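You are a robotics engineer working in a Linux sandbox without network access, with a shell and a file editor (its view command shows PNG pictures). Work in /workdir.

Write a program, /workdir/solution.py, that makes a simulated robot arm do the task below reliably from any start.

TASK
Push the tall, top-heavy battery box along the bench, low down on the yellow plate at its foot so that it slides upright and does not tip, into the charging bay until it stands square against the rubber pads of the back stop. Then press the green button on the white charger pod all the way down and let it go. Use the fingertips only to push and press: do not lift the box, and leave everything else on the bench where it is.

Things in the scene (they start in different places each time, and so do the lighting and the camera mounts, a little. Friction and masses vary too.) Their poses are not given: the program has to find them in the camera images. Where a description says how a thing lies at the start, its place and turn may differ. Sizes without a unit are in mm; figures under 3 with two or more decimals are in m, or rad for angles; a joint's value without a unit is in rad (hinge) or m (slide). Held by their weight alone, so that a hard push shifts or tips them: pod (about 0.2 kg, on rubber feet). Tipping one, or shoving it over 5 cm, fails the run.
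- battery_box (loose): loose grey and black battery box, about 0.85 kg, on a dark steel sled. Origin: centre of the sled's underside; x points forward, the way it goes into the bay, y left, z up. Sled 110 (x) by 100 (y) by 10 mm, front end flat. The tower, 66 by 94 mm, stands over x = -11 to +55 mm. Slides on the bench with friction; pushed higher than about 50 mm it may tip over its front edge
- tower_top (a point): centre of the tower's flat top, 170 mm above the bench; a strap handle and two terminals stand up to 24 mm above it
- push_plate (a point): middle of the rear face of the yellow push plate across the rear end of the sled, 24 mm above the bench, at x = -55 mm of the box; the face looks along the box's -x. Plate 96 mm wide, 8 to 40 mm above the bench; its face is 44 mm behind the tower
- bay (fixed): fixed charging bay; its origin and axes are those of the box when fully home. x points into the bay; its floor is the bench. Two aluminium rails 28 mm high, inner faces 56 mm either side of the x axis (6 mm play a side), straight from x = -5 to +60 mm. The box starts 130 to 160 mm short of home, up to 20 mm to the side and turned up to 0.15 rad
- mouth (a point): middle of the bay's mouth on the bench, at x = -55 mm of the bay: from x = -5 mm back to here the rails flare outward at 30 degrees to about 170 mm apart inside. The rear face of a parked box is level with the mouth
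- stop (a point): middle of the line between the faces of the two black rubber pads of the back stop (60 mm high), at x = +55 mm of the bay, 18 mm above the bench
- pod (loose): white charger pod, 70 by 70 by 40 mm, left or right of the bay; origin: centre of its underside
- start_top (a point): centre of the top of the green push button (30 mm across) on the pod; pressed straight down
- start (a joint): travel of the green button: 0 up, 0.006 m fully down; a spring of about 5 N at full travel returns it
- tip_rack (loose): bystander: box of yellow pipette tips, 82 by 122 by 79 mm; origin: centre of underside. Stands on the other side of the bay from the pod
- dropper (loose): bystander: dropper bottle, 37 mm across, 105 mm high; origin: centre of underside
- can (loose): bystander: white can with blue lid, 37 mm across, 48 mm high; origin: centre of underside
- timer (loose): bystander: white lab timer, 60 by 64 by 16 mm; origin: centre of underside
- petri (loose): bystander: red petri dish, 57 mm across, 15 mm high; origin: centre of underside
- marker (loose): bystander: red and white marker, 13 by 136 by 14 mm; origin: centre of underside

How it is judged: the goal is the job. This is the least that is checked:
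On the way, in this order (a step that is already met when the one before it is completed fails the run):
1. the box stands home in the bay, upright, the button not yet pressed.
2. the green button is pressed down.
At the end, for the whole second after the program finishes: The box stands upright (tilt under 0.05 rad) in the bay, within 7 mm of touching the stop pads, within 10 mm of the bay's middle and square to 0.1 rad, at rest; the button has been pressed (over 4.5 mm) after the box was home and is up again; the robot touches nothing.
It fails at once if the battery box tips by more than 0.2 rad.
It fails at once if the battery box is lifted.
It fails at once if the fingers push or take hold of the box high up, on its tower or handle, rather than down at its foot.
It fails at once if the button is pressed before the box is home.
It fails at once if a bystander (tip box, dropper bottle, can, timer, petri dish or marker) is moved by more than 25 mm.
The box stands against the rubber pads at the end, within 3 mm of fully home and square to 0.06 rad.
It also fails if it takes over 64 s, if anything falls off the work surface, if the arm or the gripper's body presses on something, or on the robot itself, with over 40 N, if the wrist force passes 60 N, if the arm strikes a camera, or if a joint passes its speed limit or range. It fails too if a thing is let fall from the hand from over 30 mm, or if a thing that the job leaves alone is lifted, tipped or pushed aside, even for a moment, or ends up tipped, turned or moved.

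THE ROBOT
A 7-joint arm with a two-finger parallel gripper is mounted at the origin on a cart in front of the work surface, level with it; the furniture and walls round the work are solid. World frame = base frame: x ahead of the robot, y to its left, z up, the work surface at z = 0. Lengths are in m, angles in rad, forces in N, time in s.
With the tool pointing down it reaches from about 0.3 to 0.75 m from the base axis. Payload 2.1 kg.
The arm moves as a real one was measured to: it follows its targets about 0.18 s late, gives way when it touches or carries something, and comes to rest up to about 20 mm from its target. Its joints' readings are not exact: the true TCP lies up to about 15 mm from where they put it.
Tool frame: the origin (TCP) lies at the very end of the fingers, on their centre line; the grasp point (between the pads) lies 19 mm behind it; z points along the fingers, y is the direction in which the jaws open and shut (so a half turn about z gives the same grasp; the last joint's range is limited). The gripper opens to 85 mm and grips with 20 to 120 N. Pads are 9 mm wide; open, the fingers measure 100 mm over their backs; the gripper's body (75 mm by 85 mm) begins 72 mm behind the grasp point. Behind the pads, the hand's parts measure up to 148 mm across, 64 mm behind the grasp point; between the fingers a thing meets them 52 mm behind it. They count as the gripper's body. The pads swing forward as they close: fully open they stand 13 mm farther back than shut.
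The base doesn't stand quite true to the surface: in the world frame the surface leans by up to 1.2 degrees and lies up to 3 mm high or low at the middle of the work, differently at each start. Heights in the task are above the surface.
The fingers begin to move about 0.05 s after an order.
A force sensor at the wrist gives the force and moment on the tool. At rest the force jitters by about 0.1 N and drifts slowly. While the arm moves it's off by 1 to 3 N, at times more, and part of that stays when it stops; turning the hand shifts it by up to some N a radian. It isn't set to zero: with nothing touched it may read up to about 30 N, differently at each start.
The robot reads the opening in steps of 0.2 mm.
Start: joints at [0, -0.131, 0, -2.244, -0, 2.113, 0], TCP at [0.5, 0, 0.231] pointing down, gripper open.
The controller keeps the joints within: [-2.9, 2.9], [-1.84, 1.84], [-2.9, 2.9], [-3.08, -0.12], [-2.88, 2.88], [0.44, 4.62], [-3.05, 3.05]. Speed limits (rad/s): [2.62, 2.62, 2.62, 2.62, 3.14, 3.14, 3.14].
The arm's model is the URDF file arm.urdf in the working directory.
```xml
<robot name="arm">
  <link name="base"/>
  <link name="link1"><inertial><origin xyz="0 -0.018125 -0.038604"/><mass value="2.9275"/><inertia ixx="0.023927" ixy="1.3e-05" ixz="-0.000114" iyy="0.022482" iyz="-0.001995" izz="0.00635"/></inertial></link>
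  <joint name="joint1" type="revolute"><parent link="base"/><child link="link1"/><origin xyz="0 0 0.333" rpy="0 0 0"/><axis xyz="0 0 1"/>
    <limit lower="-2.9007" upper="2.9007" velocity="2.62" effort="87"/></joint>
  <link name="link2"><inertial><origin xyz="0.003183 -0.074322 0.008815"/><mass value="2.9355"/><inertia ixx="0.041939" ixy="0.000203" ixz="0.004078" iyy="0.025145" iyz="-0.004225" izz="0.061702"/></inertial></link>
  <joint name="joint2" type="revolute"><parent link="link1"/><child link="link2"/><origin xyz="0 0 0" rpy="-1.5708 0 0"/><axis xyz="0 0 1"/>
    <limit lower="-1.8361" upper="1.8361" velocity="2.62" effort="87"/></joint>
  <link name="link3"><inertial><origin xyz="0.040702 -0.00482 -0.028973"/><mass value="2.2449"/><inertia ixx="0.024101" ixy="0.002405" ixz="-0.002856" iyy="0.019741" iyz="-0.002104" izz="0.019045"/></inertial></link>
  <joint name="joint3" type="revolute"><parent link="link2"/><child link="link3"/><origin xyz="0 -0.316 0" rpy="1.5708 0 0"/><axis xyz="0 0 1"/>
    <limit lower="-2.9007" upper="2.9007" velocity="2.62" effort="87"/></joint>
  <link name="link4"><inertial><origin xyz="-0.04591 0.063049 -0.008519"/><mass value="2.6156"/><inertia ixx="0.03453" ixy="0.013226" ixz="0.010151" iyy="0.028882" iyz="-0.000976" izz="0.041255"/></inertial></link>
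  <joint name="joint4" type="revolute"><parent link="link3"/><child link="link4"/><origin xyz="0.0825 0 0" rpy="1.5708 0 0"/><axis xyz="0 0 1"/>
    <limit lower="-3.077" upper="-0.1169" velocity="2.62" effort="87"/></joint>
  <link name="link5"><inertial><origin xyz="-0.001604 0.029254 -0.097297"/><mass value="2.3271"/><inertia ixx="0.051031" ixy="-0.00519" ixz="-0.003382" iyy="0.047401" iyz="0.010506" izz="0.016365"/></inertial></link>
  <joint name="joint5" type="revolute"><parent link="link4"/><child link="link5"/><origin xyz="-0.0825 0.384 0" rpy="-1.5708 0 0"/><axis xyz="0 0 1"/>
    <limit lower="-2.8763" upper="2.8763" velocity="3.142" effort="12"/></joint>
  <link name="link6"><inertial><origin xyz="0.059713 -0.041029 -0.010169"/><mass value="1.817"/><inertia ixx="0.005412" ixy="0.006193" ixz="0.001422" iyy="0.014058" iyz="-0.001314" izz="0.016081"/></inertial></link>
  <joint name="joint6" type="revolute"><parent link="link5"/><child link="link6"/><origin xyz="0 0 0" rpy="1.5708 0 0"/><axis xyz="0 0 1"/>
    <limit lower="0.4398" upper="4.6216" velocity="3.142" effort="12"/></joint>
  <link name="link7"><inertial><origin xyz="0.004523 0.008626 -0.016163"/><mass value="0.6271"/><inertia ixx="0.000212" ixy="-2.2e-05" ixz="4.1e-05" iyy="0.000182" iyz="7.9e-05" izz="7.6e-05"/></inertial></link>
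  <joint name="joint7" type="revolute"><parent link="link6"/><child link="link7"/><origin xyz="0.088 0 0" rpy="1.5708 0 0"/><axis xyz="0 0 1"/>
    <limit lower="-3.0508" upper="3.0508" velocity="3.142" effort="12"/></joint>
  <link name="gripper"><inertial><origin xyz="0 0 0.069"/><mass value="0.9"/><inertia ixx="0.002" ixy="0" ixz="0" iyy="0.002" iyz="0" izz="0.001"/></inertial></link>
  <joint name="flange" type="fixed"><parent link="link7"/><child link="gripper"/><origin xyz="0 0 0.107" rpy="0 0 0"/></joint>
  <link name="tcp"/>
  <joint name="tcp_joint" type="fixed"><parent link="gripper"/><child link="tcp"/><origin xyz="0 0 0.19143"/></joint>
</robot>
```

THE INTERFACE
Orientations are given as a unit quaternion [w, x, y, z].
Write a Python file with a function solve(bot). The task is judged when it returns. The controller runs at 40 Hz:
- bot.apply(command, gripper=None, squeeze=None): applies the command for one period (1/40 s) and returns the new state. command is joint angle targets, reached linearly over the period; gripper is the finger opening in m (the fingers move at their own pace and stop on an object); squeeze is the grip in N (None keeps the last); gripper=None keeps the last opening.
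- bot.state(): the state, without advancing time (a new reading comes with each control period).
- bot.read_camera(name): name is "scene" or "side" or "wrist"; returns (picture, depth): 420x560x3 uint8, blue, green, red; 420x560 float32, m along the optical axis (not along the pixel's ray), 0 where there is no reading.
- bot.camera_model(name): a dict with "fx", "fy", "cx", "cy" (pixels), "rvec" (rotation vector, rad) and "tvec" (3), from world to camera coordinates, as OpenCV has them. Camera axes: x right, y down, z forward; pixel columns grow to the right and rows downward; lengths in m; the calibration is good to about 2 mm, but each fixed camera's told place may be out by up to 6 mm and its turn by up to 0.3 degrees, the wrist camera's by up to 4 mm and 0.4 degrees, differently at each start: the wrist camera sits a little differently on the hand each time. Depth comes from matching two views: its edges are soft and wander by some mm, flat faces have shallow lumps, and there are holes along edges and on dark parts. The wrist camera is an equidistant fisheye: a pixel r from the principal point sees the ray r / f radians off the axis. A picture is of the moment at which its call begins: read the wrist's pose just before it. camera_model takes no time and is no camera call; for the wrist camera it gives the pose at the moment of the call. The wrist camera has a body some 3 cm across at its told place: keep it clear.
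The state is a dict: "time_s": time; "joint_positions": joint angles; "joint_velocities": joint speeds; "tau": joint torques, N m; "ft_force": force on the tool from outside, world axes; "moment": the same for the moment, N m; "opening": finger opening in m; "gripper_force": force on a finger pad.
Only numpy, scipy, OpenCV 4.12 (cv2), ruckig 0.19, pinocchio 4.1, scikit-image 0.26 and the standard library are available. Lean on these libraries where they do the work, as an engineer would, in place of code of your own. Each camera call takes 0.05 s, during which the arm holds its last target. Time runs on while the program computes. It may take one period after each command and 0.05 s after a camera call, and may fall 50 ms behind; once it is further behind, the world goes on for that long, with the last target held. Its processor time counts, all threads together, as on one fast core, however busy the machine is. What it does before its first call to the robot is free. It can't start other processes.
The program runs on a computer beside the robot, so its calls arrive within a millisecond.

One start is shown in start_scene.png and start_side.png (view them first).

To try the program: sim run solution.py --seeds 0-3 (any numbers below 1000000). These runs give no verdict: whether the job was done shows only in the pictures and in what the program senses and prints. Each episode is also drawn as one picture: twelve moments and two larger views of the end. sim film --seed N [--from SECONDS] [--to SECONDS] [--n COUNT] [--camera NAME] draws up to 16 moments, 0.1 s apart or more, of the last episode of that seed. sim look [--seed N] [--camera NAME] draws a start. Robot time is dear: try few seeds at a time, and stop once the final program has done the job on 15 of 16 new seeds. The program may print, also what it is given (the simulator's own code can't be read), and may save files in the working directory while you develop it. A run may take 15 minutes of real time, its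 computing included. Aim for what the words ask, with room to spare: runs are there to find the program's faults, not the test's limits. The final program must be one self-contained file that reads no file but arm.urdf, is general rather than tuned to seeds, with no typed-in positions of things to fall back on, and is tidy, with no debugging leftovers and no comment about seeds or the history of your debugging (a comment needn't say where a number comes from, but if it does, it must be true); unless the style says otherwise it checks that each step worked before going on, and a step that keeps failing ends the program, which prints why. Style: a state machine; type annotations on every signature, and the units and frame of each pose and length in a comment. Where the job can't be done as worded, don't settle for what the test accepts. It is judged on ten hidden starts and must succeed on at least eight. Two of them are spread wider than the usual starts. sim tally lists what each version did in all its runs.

View /workdir/start_scene.png

View /workdir/start_side.png

```bash
cd /workdir; ls -la; sim --help; sim run --help; sim film --help; sim look --help; nproc; python3 -V; python3 -c "import matplotlib"
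```

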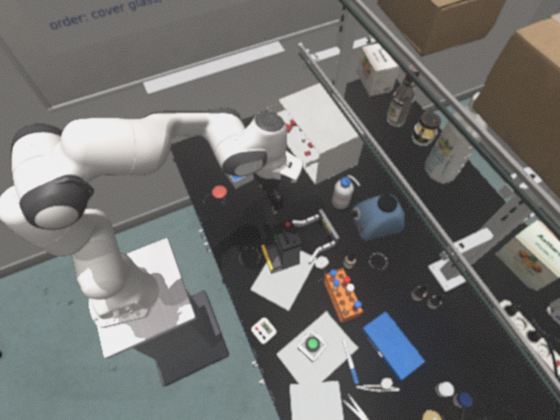

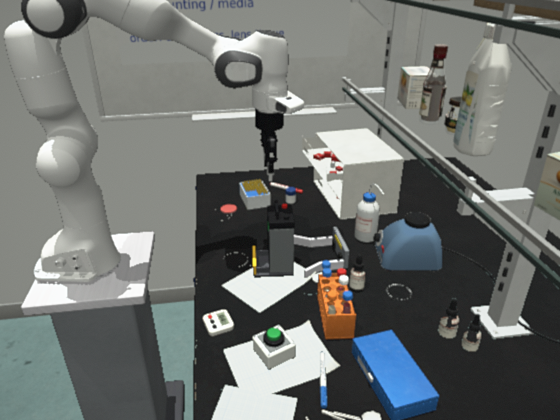

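```text
total 724
drwxr-xr-x  3 agent agent   4096 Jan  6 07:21 .
drwxr-xr-x 23 root  root    4096 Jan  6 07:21 ..
-rw-r--r--  1 agent agent   3549 Jan  1  1970 arm.urdf
drwxr-xr-x  2 agent agent   4096 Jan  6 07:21 pics
-rw-r--r--  1 agent agent 398076 Jan  1  1970 start_scene.png
-rw-r--r--  1 agent agent 319632 Jan  1  1970 start_side.png
usage: sim [-h] {run,look,film,tally} ...

positional arguments:
  {run,look,film,tally}

options:
  -h, --help            show this help message and exit
usage: sim run [-h] [--seeds SEEDS] [--film] program

positional arguments:
  program

options:
  -h, --help     show this help message and exit
  --seeds SEEDS
  --film
usage: sim film [-h] [--seed SEED] [--from START] [--to STOP] [--n N]
                [--camera CAMERA]

options:
  -h, --help       show this help message and exit
  --seed SEED
  --from START
  --to STOP
  --n N
  --camera CAMERA
usage: sim look [-h] [--seed SEED] [--camera CAMERA]

options:
  -h, --help       show this help message and exit
  --seed SEED
  --camera CAMERA
4
Python 3.13.15
Traceback (most recent call last):
  File "<string>", line 1, in <module>
    import matplotlib
ModuleNotFoundError: No module named 'matplotlib'
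```

```bash
cd /workdir; mkdir -p data; cat > grab.py <<'E'
import numpy as np, pickle, time, os
def solve(bot):
    d={'state':bot.state()}
    for n in ('scene','side','wrist'):
        m=bot.camera_model(n); p,z=bot.read_camera(n); d[n]=(m,p,z)
        print(n,m)
    print(d['state'])
    k=len(os.listdir('data'))
    pickle.dump(d,open(f'data/s{k}.pkl','wb')); print('saved',k)
E
sim run grab.py --seeds 0-3; ls data pics; sim tally
```

```text
seed 0: ran (1.45 s)
  peaks (forces smoothed over 0.04 s; joint_speed as a share of its limit): {'wrist_N': 0.05, 'joint_speed': 0.0}
  printed:
    scene {'fx': 377.5744252648872, 'fy': 377.5744252648872, 'cx': 279.7547087457453, 'cy': 207.96277563483224, 'rvec': array([ 2.55171985, -0.55991018,  0.12069305]), 'tvec': array([-0.45552769,  0.27072725,  1.29430681])}
    side {'fx': 455.41646834767243, 'fy': 455.41646834767243, 'cx': 272.4649878879966, 'cy': 207.59450238113496, 'rvec': array([ 2.04208117, -0.19964473,  0.08835602]), 'tvec': array([-0.50929532,  0.17796922,  1.2645939 ])}
    wrist {'fx': 332.6519407653656, 'fy': 332.6519407653656, 'cx': 273.67482511614196, 'cy': 215.16700383261815, 'rvec': array([-2.09874037, -2.09691343, -0.24326391]), 'tvec': array([-0.00995288, -0.51377687,  0.2895407 ])}
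    {'time_s': 0.0, 'joint_positions': array([ 2.96501496e-06, -1.27644145e-01,  8.52016226e-06, -2.24423531e+00,
           -1.11759604e-07,  2.11260954e+00,  8.09418903e-06]), 'joint_velocities': array([-1.88451566e-03, -8.05676603e-04, -1.26267912e-03,  9.66623451e-05,
            9.46655343e-04,  2.97945382e-03,  2.97837067e-04]), 'tau': array([ -0.33539456, -27.05975674,  -0.45848278,  23.52763773,
             0.67889036,   2.49813037,   0.05889064]), 'ft_force': array([ 2.67771664,  5.10727239, -8.55217406]), 'moment': array([ 0.08608943, -0.07496925, -0.01987006]), 'gripper_force': 0.0, 'opening': 0.08549799999999999}
    saved 3
seed 1: ran (1.45 s)
  peaks (forces smoothed over 0.04 s; joint_speed as a share of its limit): {'wrist_N': 0.05, 'joint_speed': 0.0}
  printed:
    scene {'fx': 377.5744252648872, 'fy': 377.5744252648872, 'cx': 279.7547087457453, 'cy': 207.96277563483224, 'rvec': array([ 2.56222276, -0.5622855 ,  0.12842071]), 'tvec': array([-0.484622  ,  0.30271159,  1.28064155])}
    side {'fx': 455.41646834767243, 'fy': 455.41646834767243, 'cx': 272.4649878879966, 'cy': 207.59450238113496, 'rvec': array([ 2.09105504, -0.18745437,  0.07106656]), 'tvec': array([-0.51578794,  0.15574952,  1.28276243])}
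    wrist {'fx': 332.6519407653656, 'fy': 332.6519407653656, 'cx': 273.67482511614196, 'cy': 215.16700383261815, 'rvec': array([-2.09874387, -2.0969017 , -0.24326973]), 'tvec': array([-0.0099486 , -0.51378195,  0.2895368 ])}
    {'time_s': 0.0, 'joint_positions': array([ 9.47212047e-07, -1.27633714e-01,  1.11252471e-06, -2.24422773e+00,
            1.21809209e-06,  2.11262273e+00, -2.13937233e-06]), 'joint_velocities': array([-1.59868500e-03,  2.79786853e-06,  2.48996321e-03,  1.66257913e-03,
            1.25721413e-03,  1.39735588e-03,  5.64918837e-04]), 'tau': array([-1.90576708e-02, -2.65796024e+01, -9.47425473e-02,  2.37070658e+01,
            7.30151635e-01,  2.54806882e+00,  5.68998712e-02]), 'ft_force': array([ 0.7497001 , -4.89693145, -2.20604973]), 'moment': array([-0.01279079,  0.02231239, -0.07183935]), 'gripper_force': 0.0, 'opening': 0.08549799999999999}
    saved 2
seed 2: ran (1.45 s)
  peaks (forces smoothed over 0.04 s; joint_speed as a share of its limit): {'wrist_N': 0.06, 'joint_speed': 0.0}
  printed:
    scene {'fx': 377.5744252648872, 'fy': 377.5744252648872, 'cx': 279.7547087457453, 'cy': 207.96277563483224, 'rvec': array([ 2.55676112, -0.53421702,  0.14663593]), 'tvec': array([-0.47156349,  0.2587946 ,  1.29323573])}
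    side {'fx': 455.41646834767243, 'fy': 455.41646834767243, 'cx': 272.4649878879966, 'cy': 207.59450238113496, 'rvec': array([ 2.03534859, -0.18241912,  0.09184266]), 'tvec': array([-0.52476751,  0.19248111,  1.26993067])}
    wrist {'fx': 332.6519407653656, 'fy': 332.6519407653656, 'cx': 273.67482511614196, 'cy': 215.16700383261815, 'rvec': array([-2.09873074, -2.09692693, -0.24326265]), 'tvec': array([-0.00993899, -0.51377243,  0.28953494])}
    {'time_s': 0.0, 'joint_positions': array([ 2.54544676e-05, -1.27638275e-01,  5.62052849e-06, -2.24423631e+00,
           -4.31788270e-06,  2.11262635e+00,  1.24052893e-06]), 'joint_velocities': array([ 0.0011158 ,  0.00073171,  0.0008032 , -0.0015504 ,  0.00074569,
            0.00055045,  0.00014367]), 'tau': array([-4.07112245e-01, -2.71593403e+01, -5.79723680e-01,  2.34950246e+01,
            6.87472920e-01,  2.49290587e+00,  1.31158504e-02]), 'ft_force': array([-0.2005573 , -1.84299854, -7.34670141]), 'moment': array([ 0.12851504, -0.00650671, -0.00331236]), 'gripper_force': 0.0, 'opening': 0.08549799999999999}
    saved 0
seed 3: ran (1.45 s)
  peaks (forces smoothed over 0.04 s; joint_speed as a share of its limit): {'wrist_N': 0.05, 'joint_speed': 0.0}
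  printed:
    scene {'fx': 377.5744252648872, 'fy': 377.5744252648872, 'cx': 279.7547087457453, 'cy': 207.96277563483224, 'rvec': array([ 2.56504143, -0.4739914 ,  0.17464322]), 'tvec': array([-0.47521378,  0.25939468,  1.2828359 ])}
    side {'fx': 455.41646834767243, 'fy': 455.41646834767243, 'cx': 272.4649878879966, 'cy': 207.59450238113496, 'rvec': array([ 2.06359124, -0.14398621,  0.14763909]), 'tvec': array([-0.52767003,  0.13452691,  1.26415953])}
    wrist {'fx': 332.6519407653656, 'fy': 332.6519407653656, 'cx': 273.67482511614196, 'cy': 215.16700383261815, 'rvec': array([-2.09875315, -2.09691078, -0.24325312]), 'tvec': array([-0.00994862, -0.51377045,  0.28954189])}
    {'time_s': 0.0, 'joint_positions': array([ 2.99107715e-06, -1.27635782e-01, -7.74361307e-07, -2.24424016e+00,
            8.40992927e-06,  2.11261907e+00,  2.76817403e-06]), 'joint_velocities': array([ 0.00010346,  0.00119989, -0.00022463, -0.00021204,  0.00029646,
           -0.00118717, -0.00083726]), 'tau': array([ -0.13097272, -27.57792655,  -0.2963901 ,  23.32349512,
             0.68374736,   2.48227963,   0.06793972]), 'ft_force': array([2.41917972, 0.01358962, 0.27146389]), 'moment': array([-0.00274466, -0.03695585, -0.00169655]), 'gripper_force': 0.0, 'opening': 0.08549799999999999}
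    saved 1
4 run
data:
s0.pkl
s1.pkl
s2.pkl
s3.pkl

pics:
version 1, grab.py: 4 runs, on seeds 0-3; peak wrist force 0 N, highest fall 0 mm, largest shift of a thing to be left alone 0 mm
The program as it stands hasn't run.
```

```bash
cd /workdir; cat > v.py <<'E'
import pickle,cv2,numpy as np
rows=[]
for k in range(4):
    d=pickle.load(open(f'data/s{k}.pkl','rb'))
    rows.append(np.hstack([d[n][1] for n in ('scene','side','wrist')]))
cv2.imwrite('pics/a.png',np.vstack(rows))
d=pickle.load(open(f'data/s3.pkl','rb'))
cv2.imwrite('pics/b.png',np.hstack([cv2.applyColorMap(np.clip((d[n][2]-a)/(b-a)*255,0,255).astype('u1'),cv2.COLORMAP_TURBO) for n,a,b in (('scene',1.0,1.6),('side',.8,1.8),('wrist',0,.6))]))
E
python3 v.py
```

View /workdir/pics/a.png

View /workdir/pics/b.png

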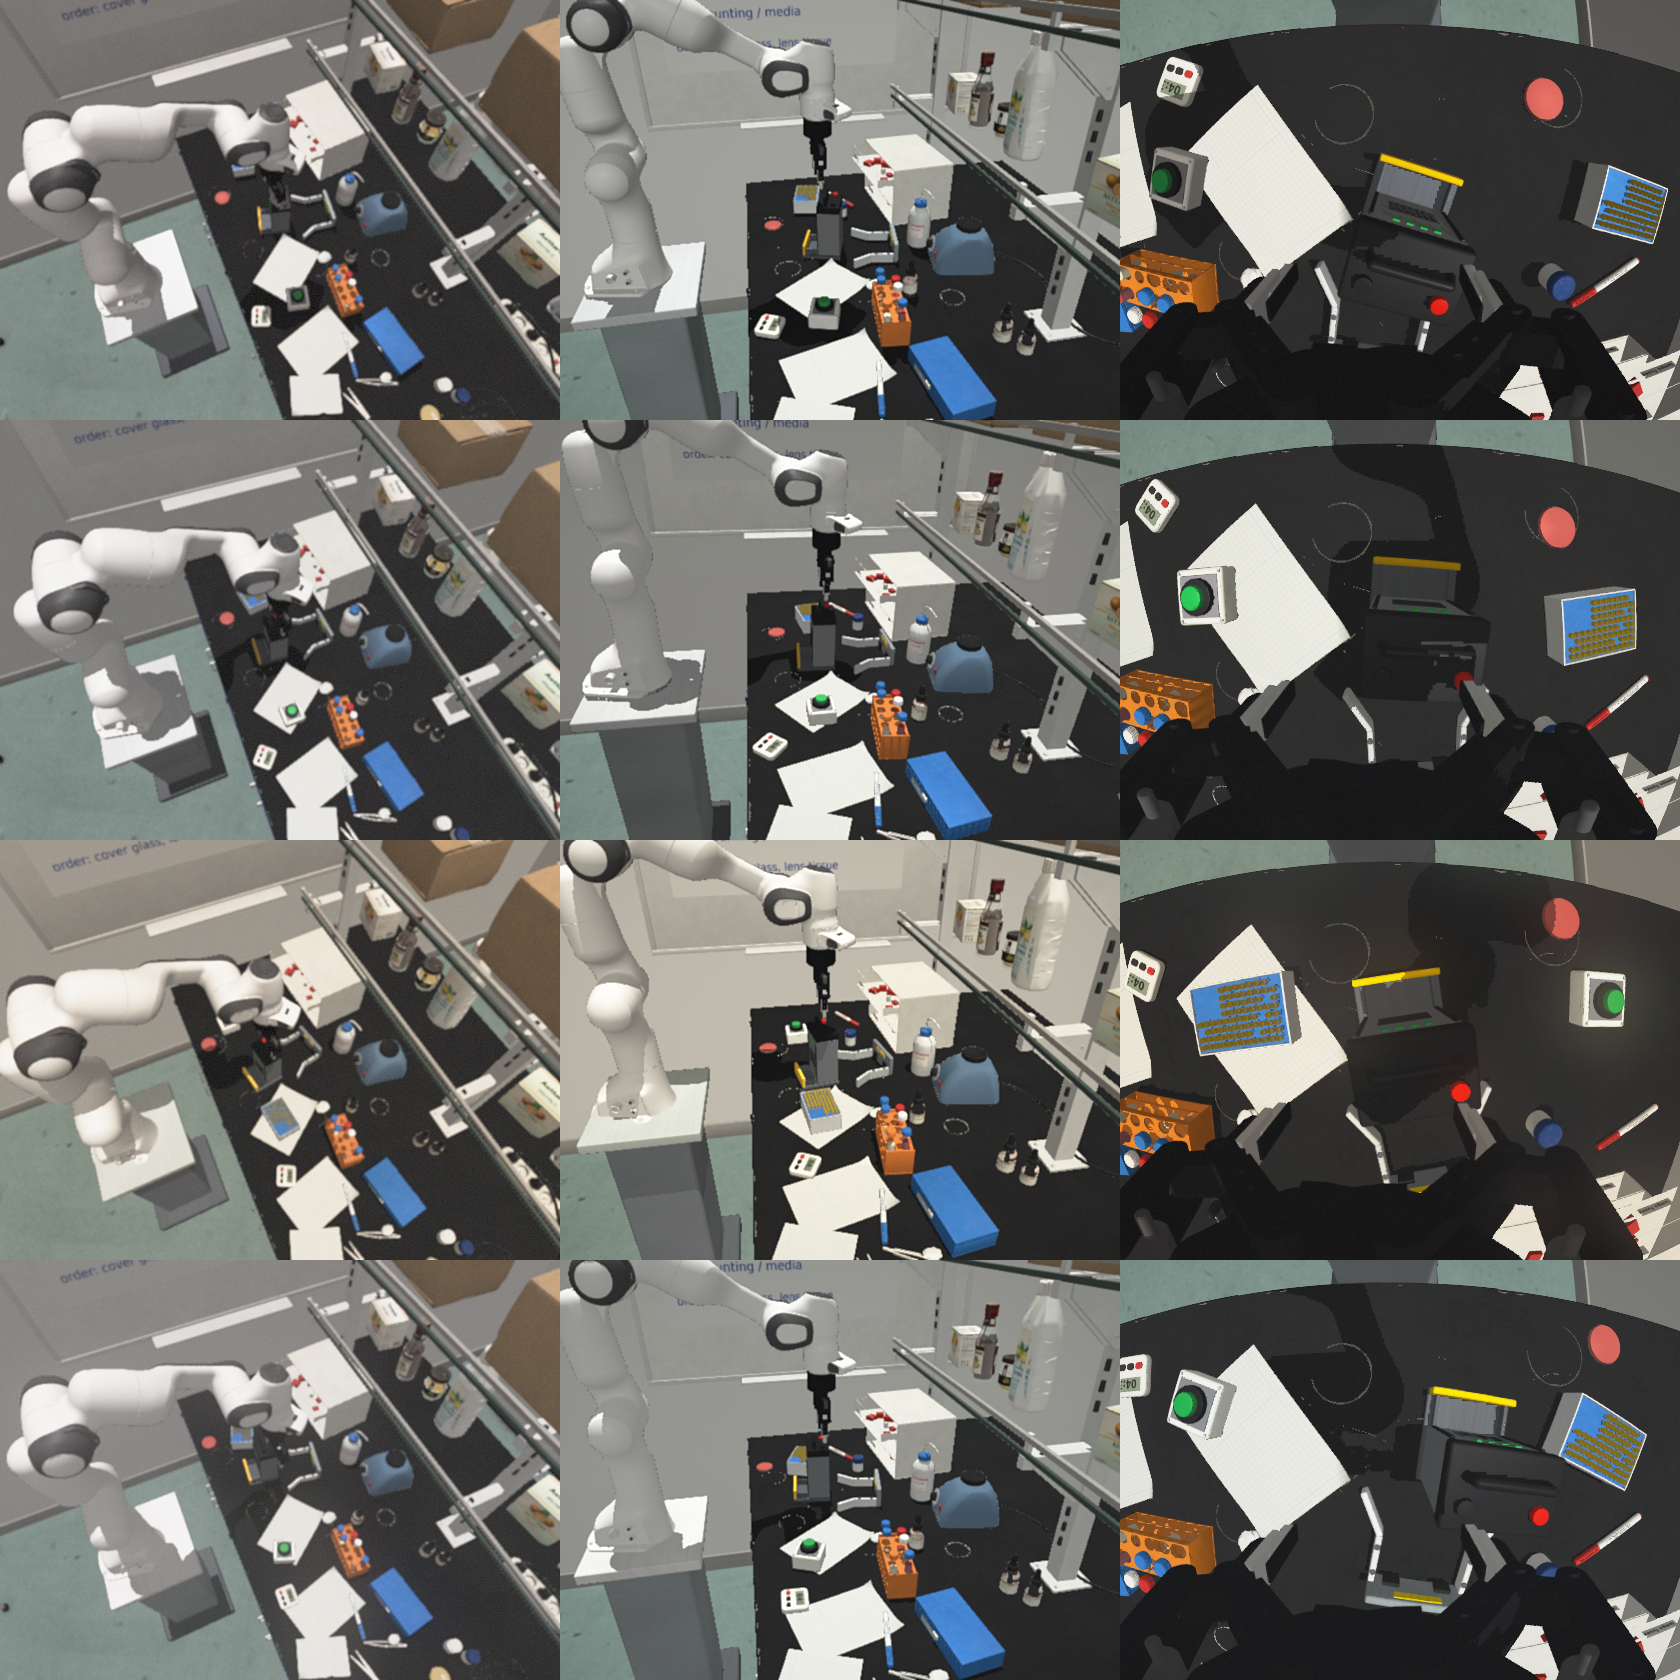

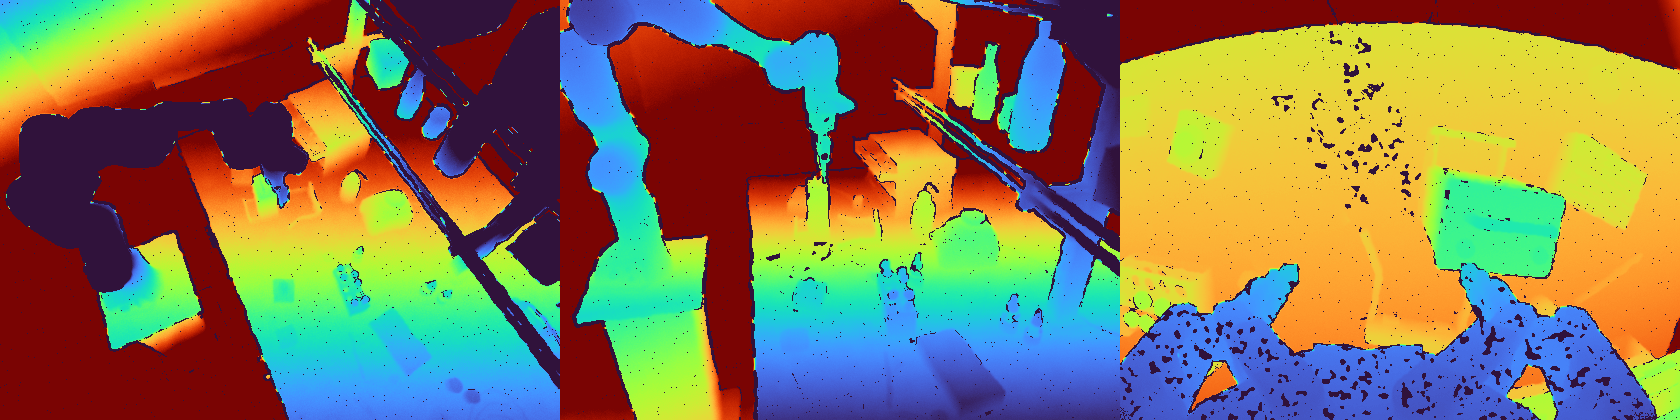

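```bash
cd /workdir; cat > lib.py <<'E'
import pickle,cv2,numpy as np, pinocchio as pin
np.set_printoptions(precision=4,suppress=True,linewidth=160)
M=pin.buildModelFromUrdf('arm.urdf');D=M.createData();F=M.getFrameId('tcp')
def fk(q):
    pin.framesForwardKinematics(M,D,np.array(q));return D.oMf[F].homogeneous.copy()
def campose(m):
    R=cv2.Rodrigues(np.array(m['rvec']))[0];T=np.eye(4);T[:3,:3]=R.T;T[:3,3]=-R.T@m['tvec'];return T
def cloud(m,z,fish):
    v,u=np.mgrid[:420,:560];x=(u-m['cx'])/m['fx'];y=(v-m['cy'])/m['fy']
    if fish:
        r=np.hypot(x,y)+1e-9;k=np.tan(r)/r;x=x*k;y=y*k
    P=np.stack([x*z,y*z,z],-1);T=campose(m);return P@T[:3,:3].T+T[:3,3]
def top(P,img,ok,x0=.2,x1=.85,y0=-.4,y1=.4,res=.001,zmax=.2):
    ok=ok&(P[...,2]<zmax)&(P[...,2]>-.03)
    p=P[ok];c=img[ok];o=np.argsort(p[:,2]);p=p[o];c=c[o]
    H=int((x1-x0)/res);W=int((y1-y0)/res)
    i=((x1-p[:,0])/res).astype(int);j=((y1-p[:,1])/res).astype(int);k=(i>=0)&(i<H)&(j>=0)&(j<W)
    A=np.zeros((H,W,3),'u1');B=A.copy();A[:]=(60,0,60)
    A[i[k],j[k]]=c[k];B[i[k],j[k]]=cv2.applyColorMap(np.clip((p[k,2]+.01)/.07*255,0,255).astype('u1')[:,None],cv2.COLORMAP_TURBO)[:,0]
    return A,B
E
cat > v.py <<'E'
from lib import *
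d=pickle.load(open('data/s3.pkl','rb'))
T=fk(d['state']['joint_positions']);print(T)
print(np.linalg.inv(T)@campose(d['wrist'][0]))
for n in ('scene','side','wrist'):print(campose(d[n][0]))
rows=[]
for n in ('scene','side','wrist'):
    m,p,z=d[n];P=cloud(m,z,n=='wrist');rows.append(np.vstack(top(P,p,z>0,res=.0015 if n=='wrist' else .003)))
cv2.imwrite('pics/a.png',np.hstack([cv2.resize(r,rows[2].shape[1::-1],interpolation=0) for r in rows]))
E
python3 v.py
```

View /workdir/pics/a.png

```text
[[ 1.      0.     -0.004   0.4994]
 [ 0.     -1.      0.      0.    ]
 [-0.004  -0.     -1.      0.2293]
 [ 0.      0.      0.      1.    ]]
[[ 0.001   0.9723  0.2339 -0.0667]
 [-1.      0.0007  0.0014 -0.01  ]
 [ 0.0012 -0.2339  0.9723 -0.1704]
 [ 0.      0.      0.      1.    ]]
[[ 0.9106 -0.3663  0.1915  0.2661]
 [-0.4127 -0.7792  0.4718 -0.5877]
 [-0.0236 -0.5086 -0.8607  1.2409]
 [ 0.      0.      0.      1.    ]]
[[ 0.9835 -0.1034  0.1487  0.3312]
 [-0.1796 -0.4505  0.8745 -1.1172]
 [-0.0235 -0.8867 -0.4617  0.7297]
 [ 0.      0.      0.      1.    ]]
[[ 0.001   0.9732  0.2301  0.4334]
 [ 1.     -0.0007 -0.0014  0.01  ]
 [-0.0012  0.2301 -0.9732  0.4   ]
 [ 0.      0.      0.      1.    ]]
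```

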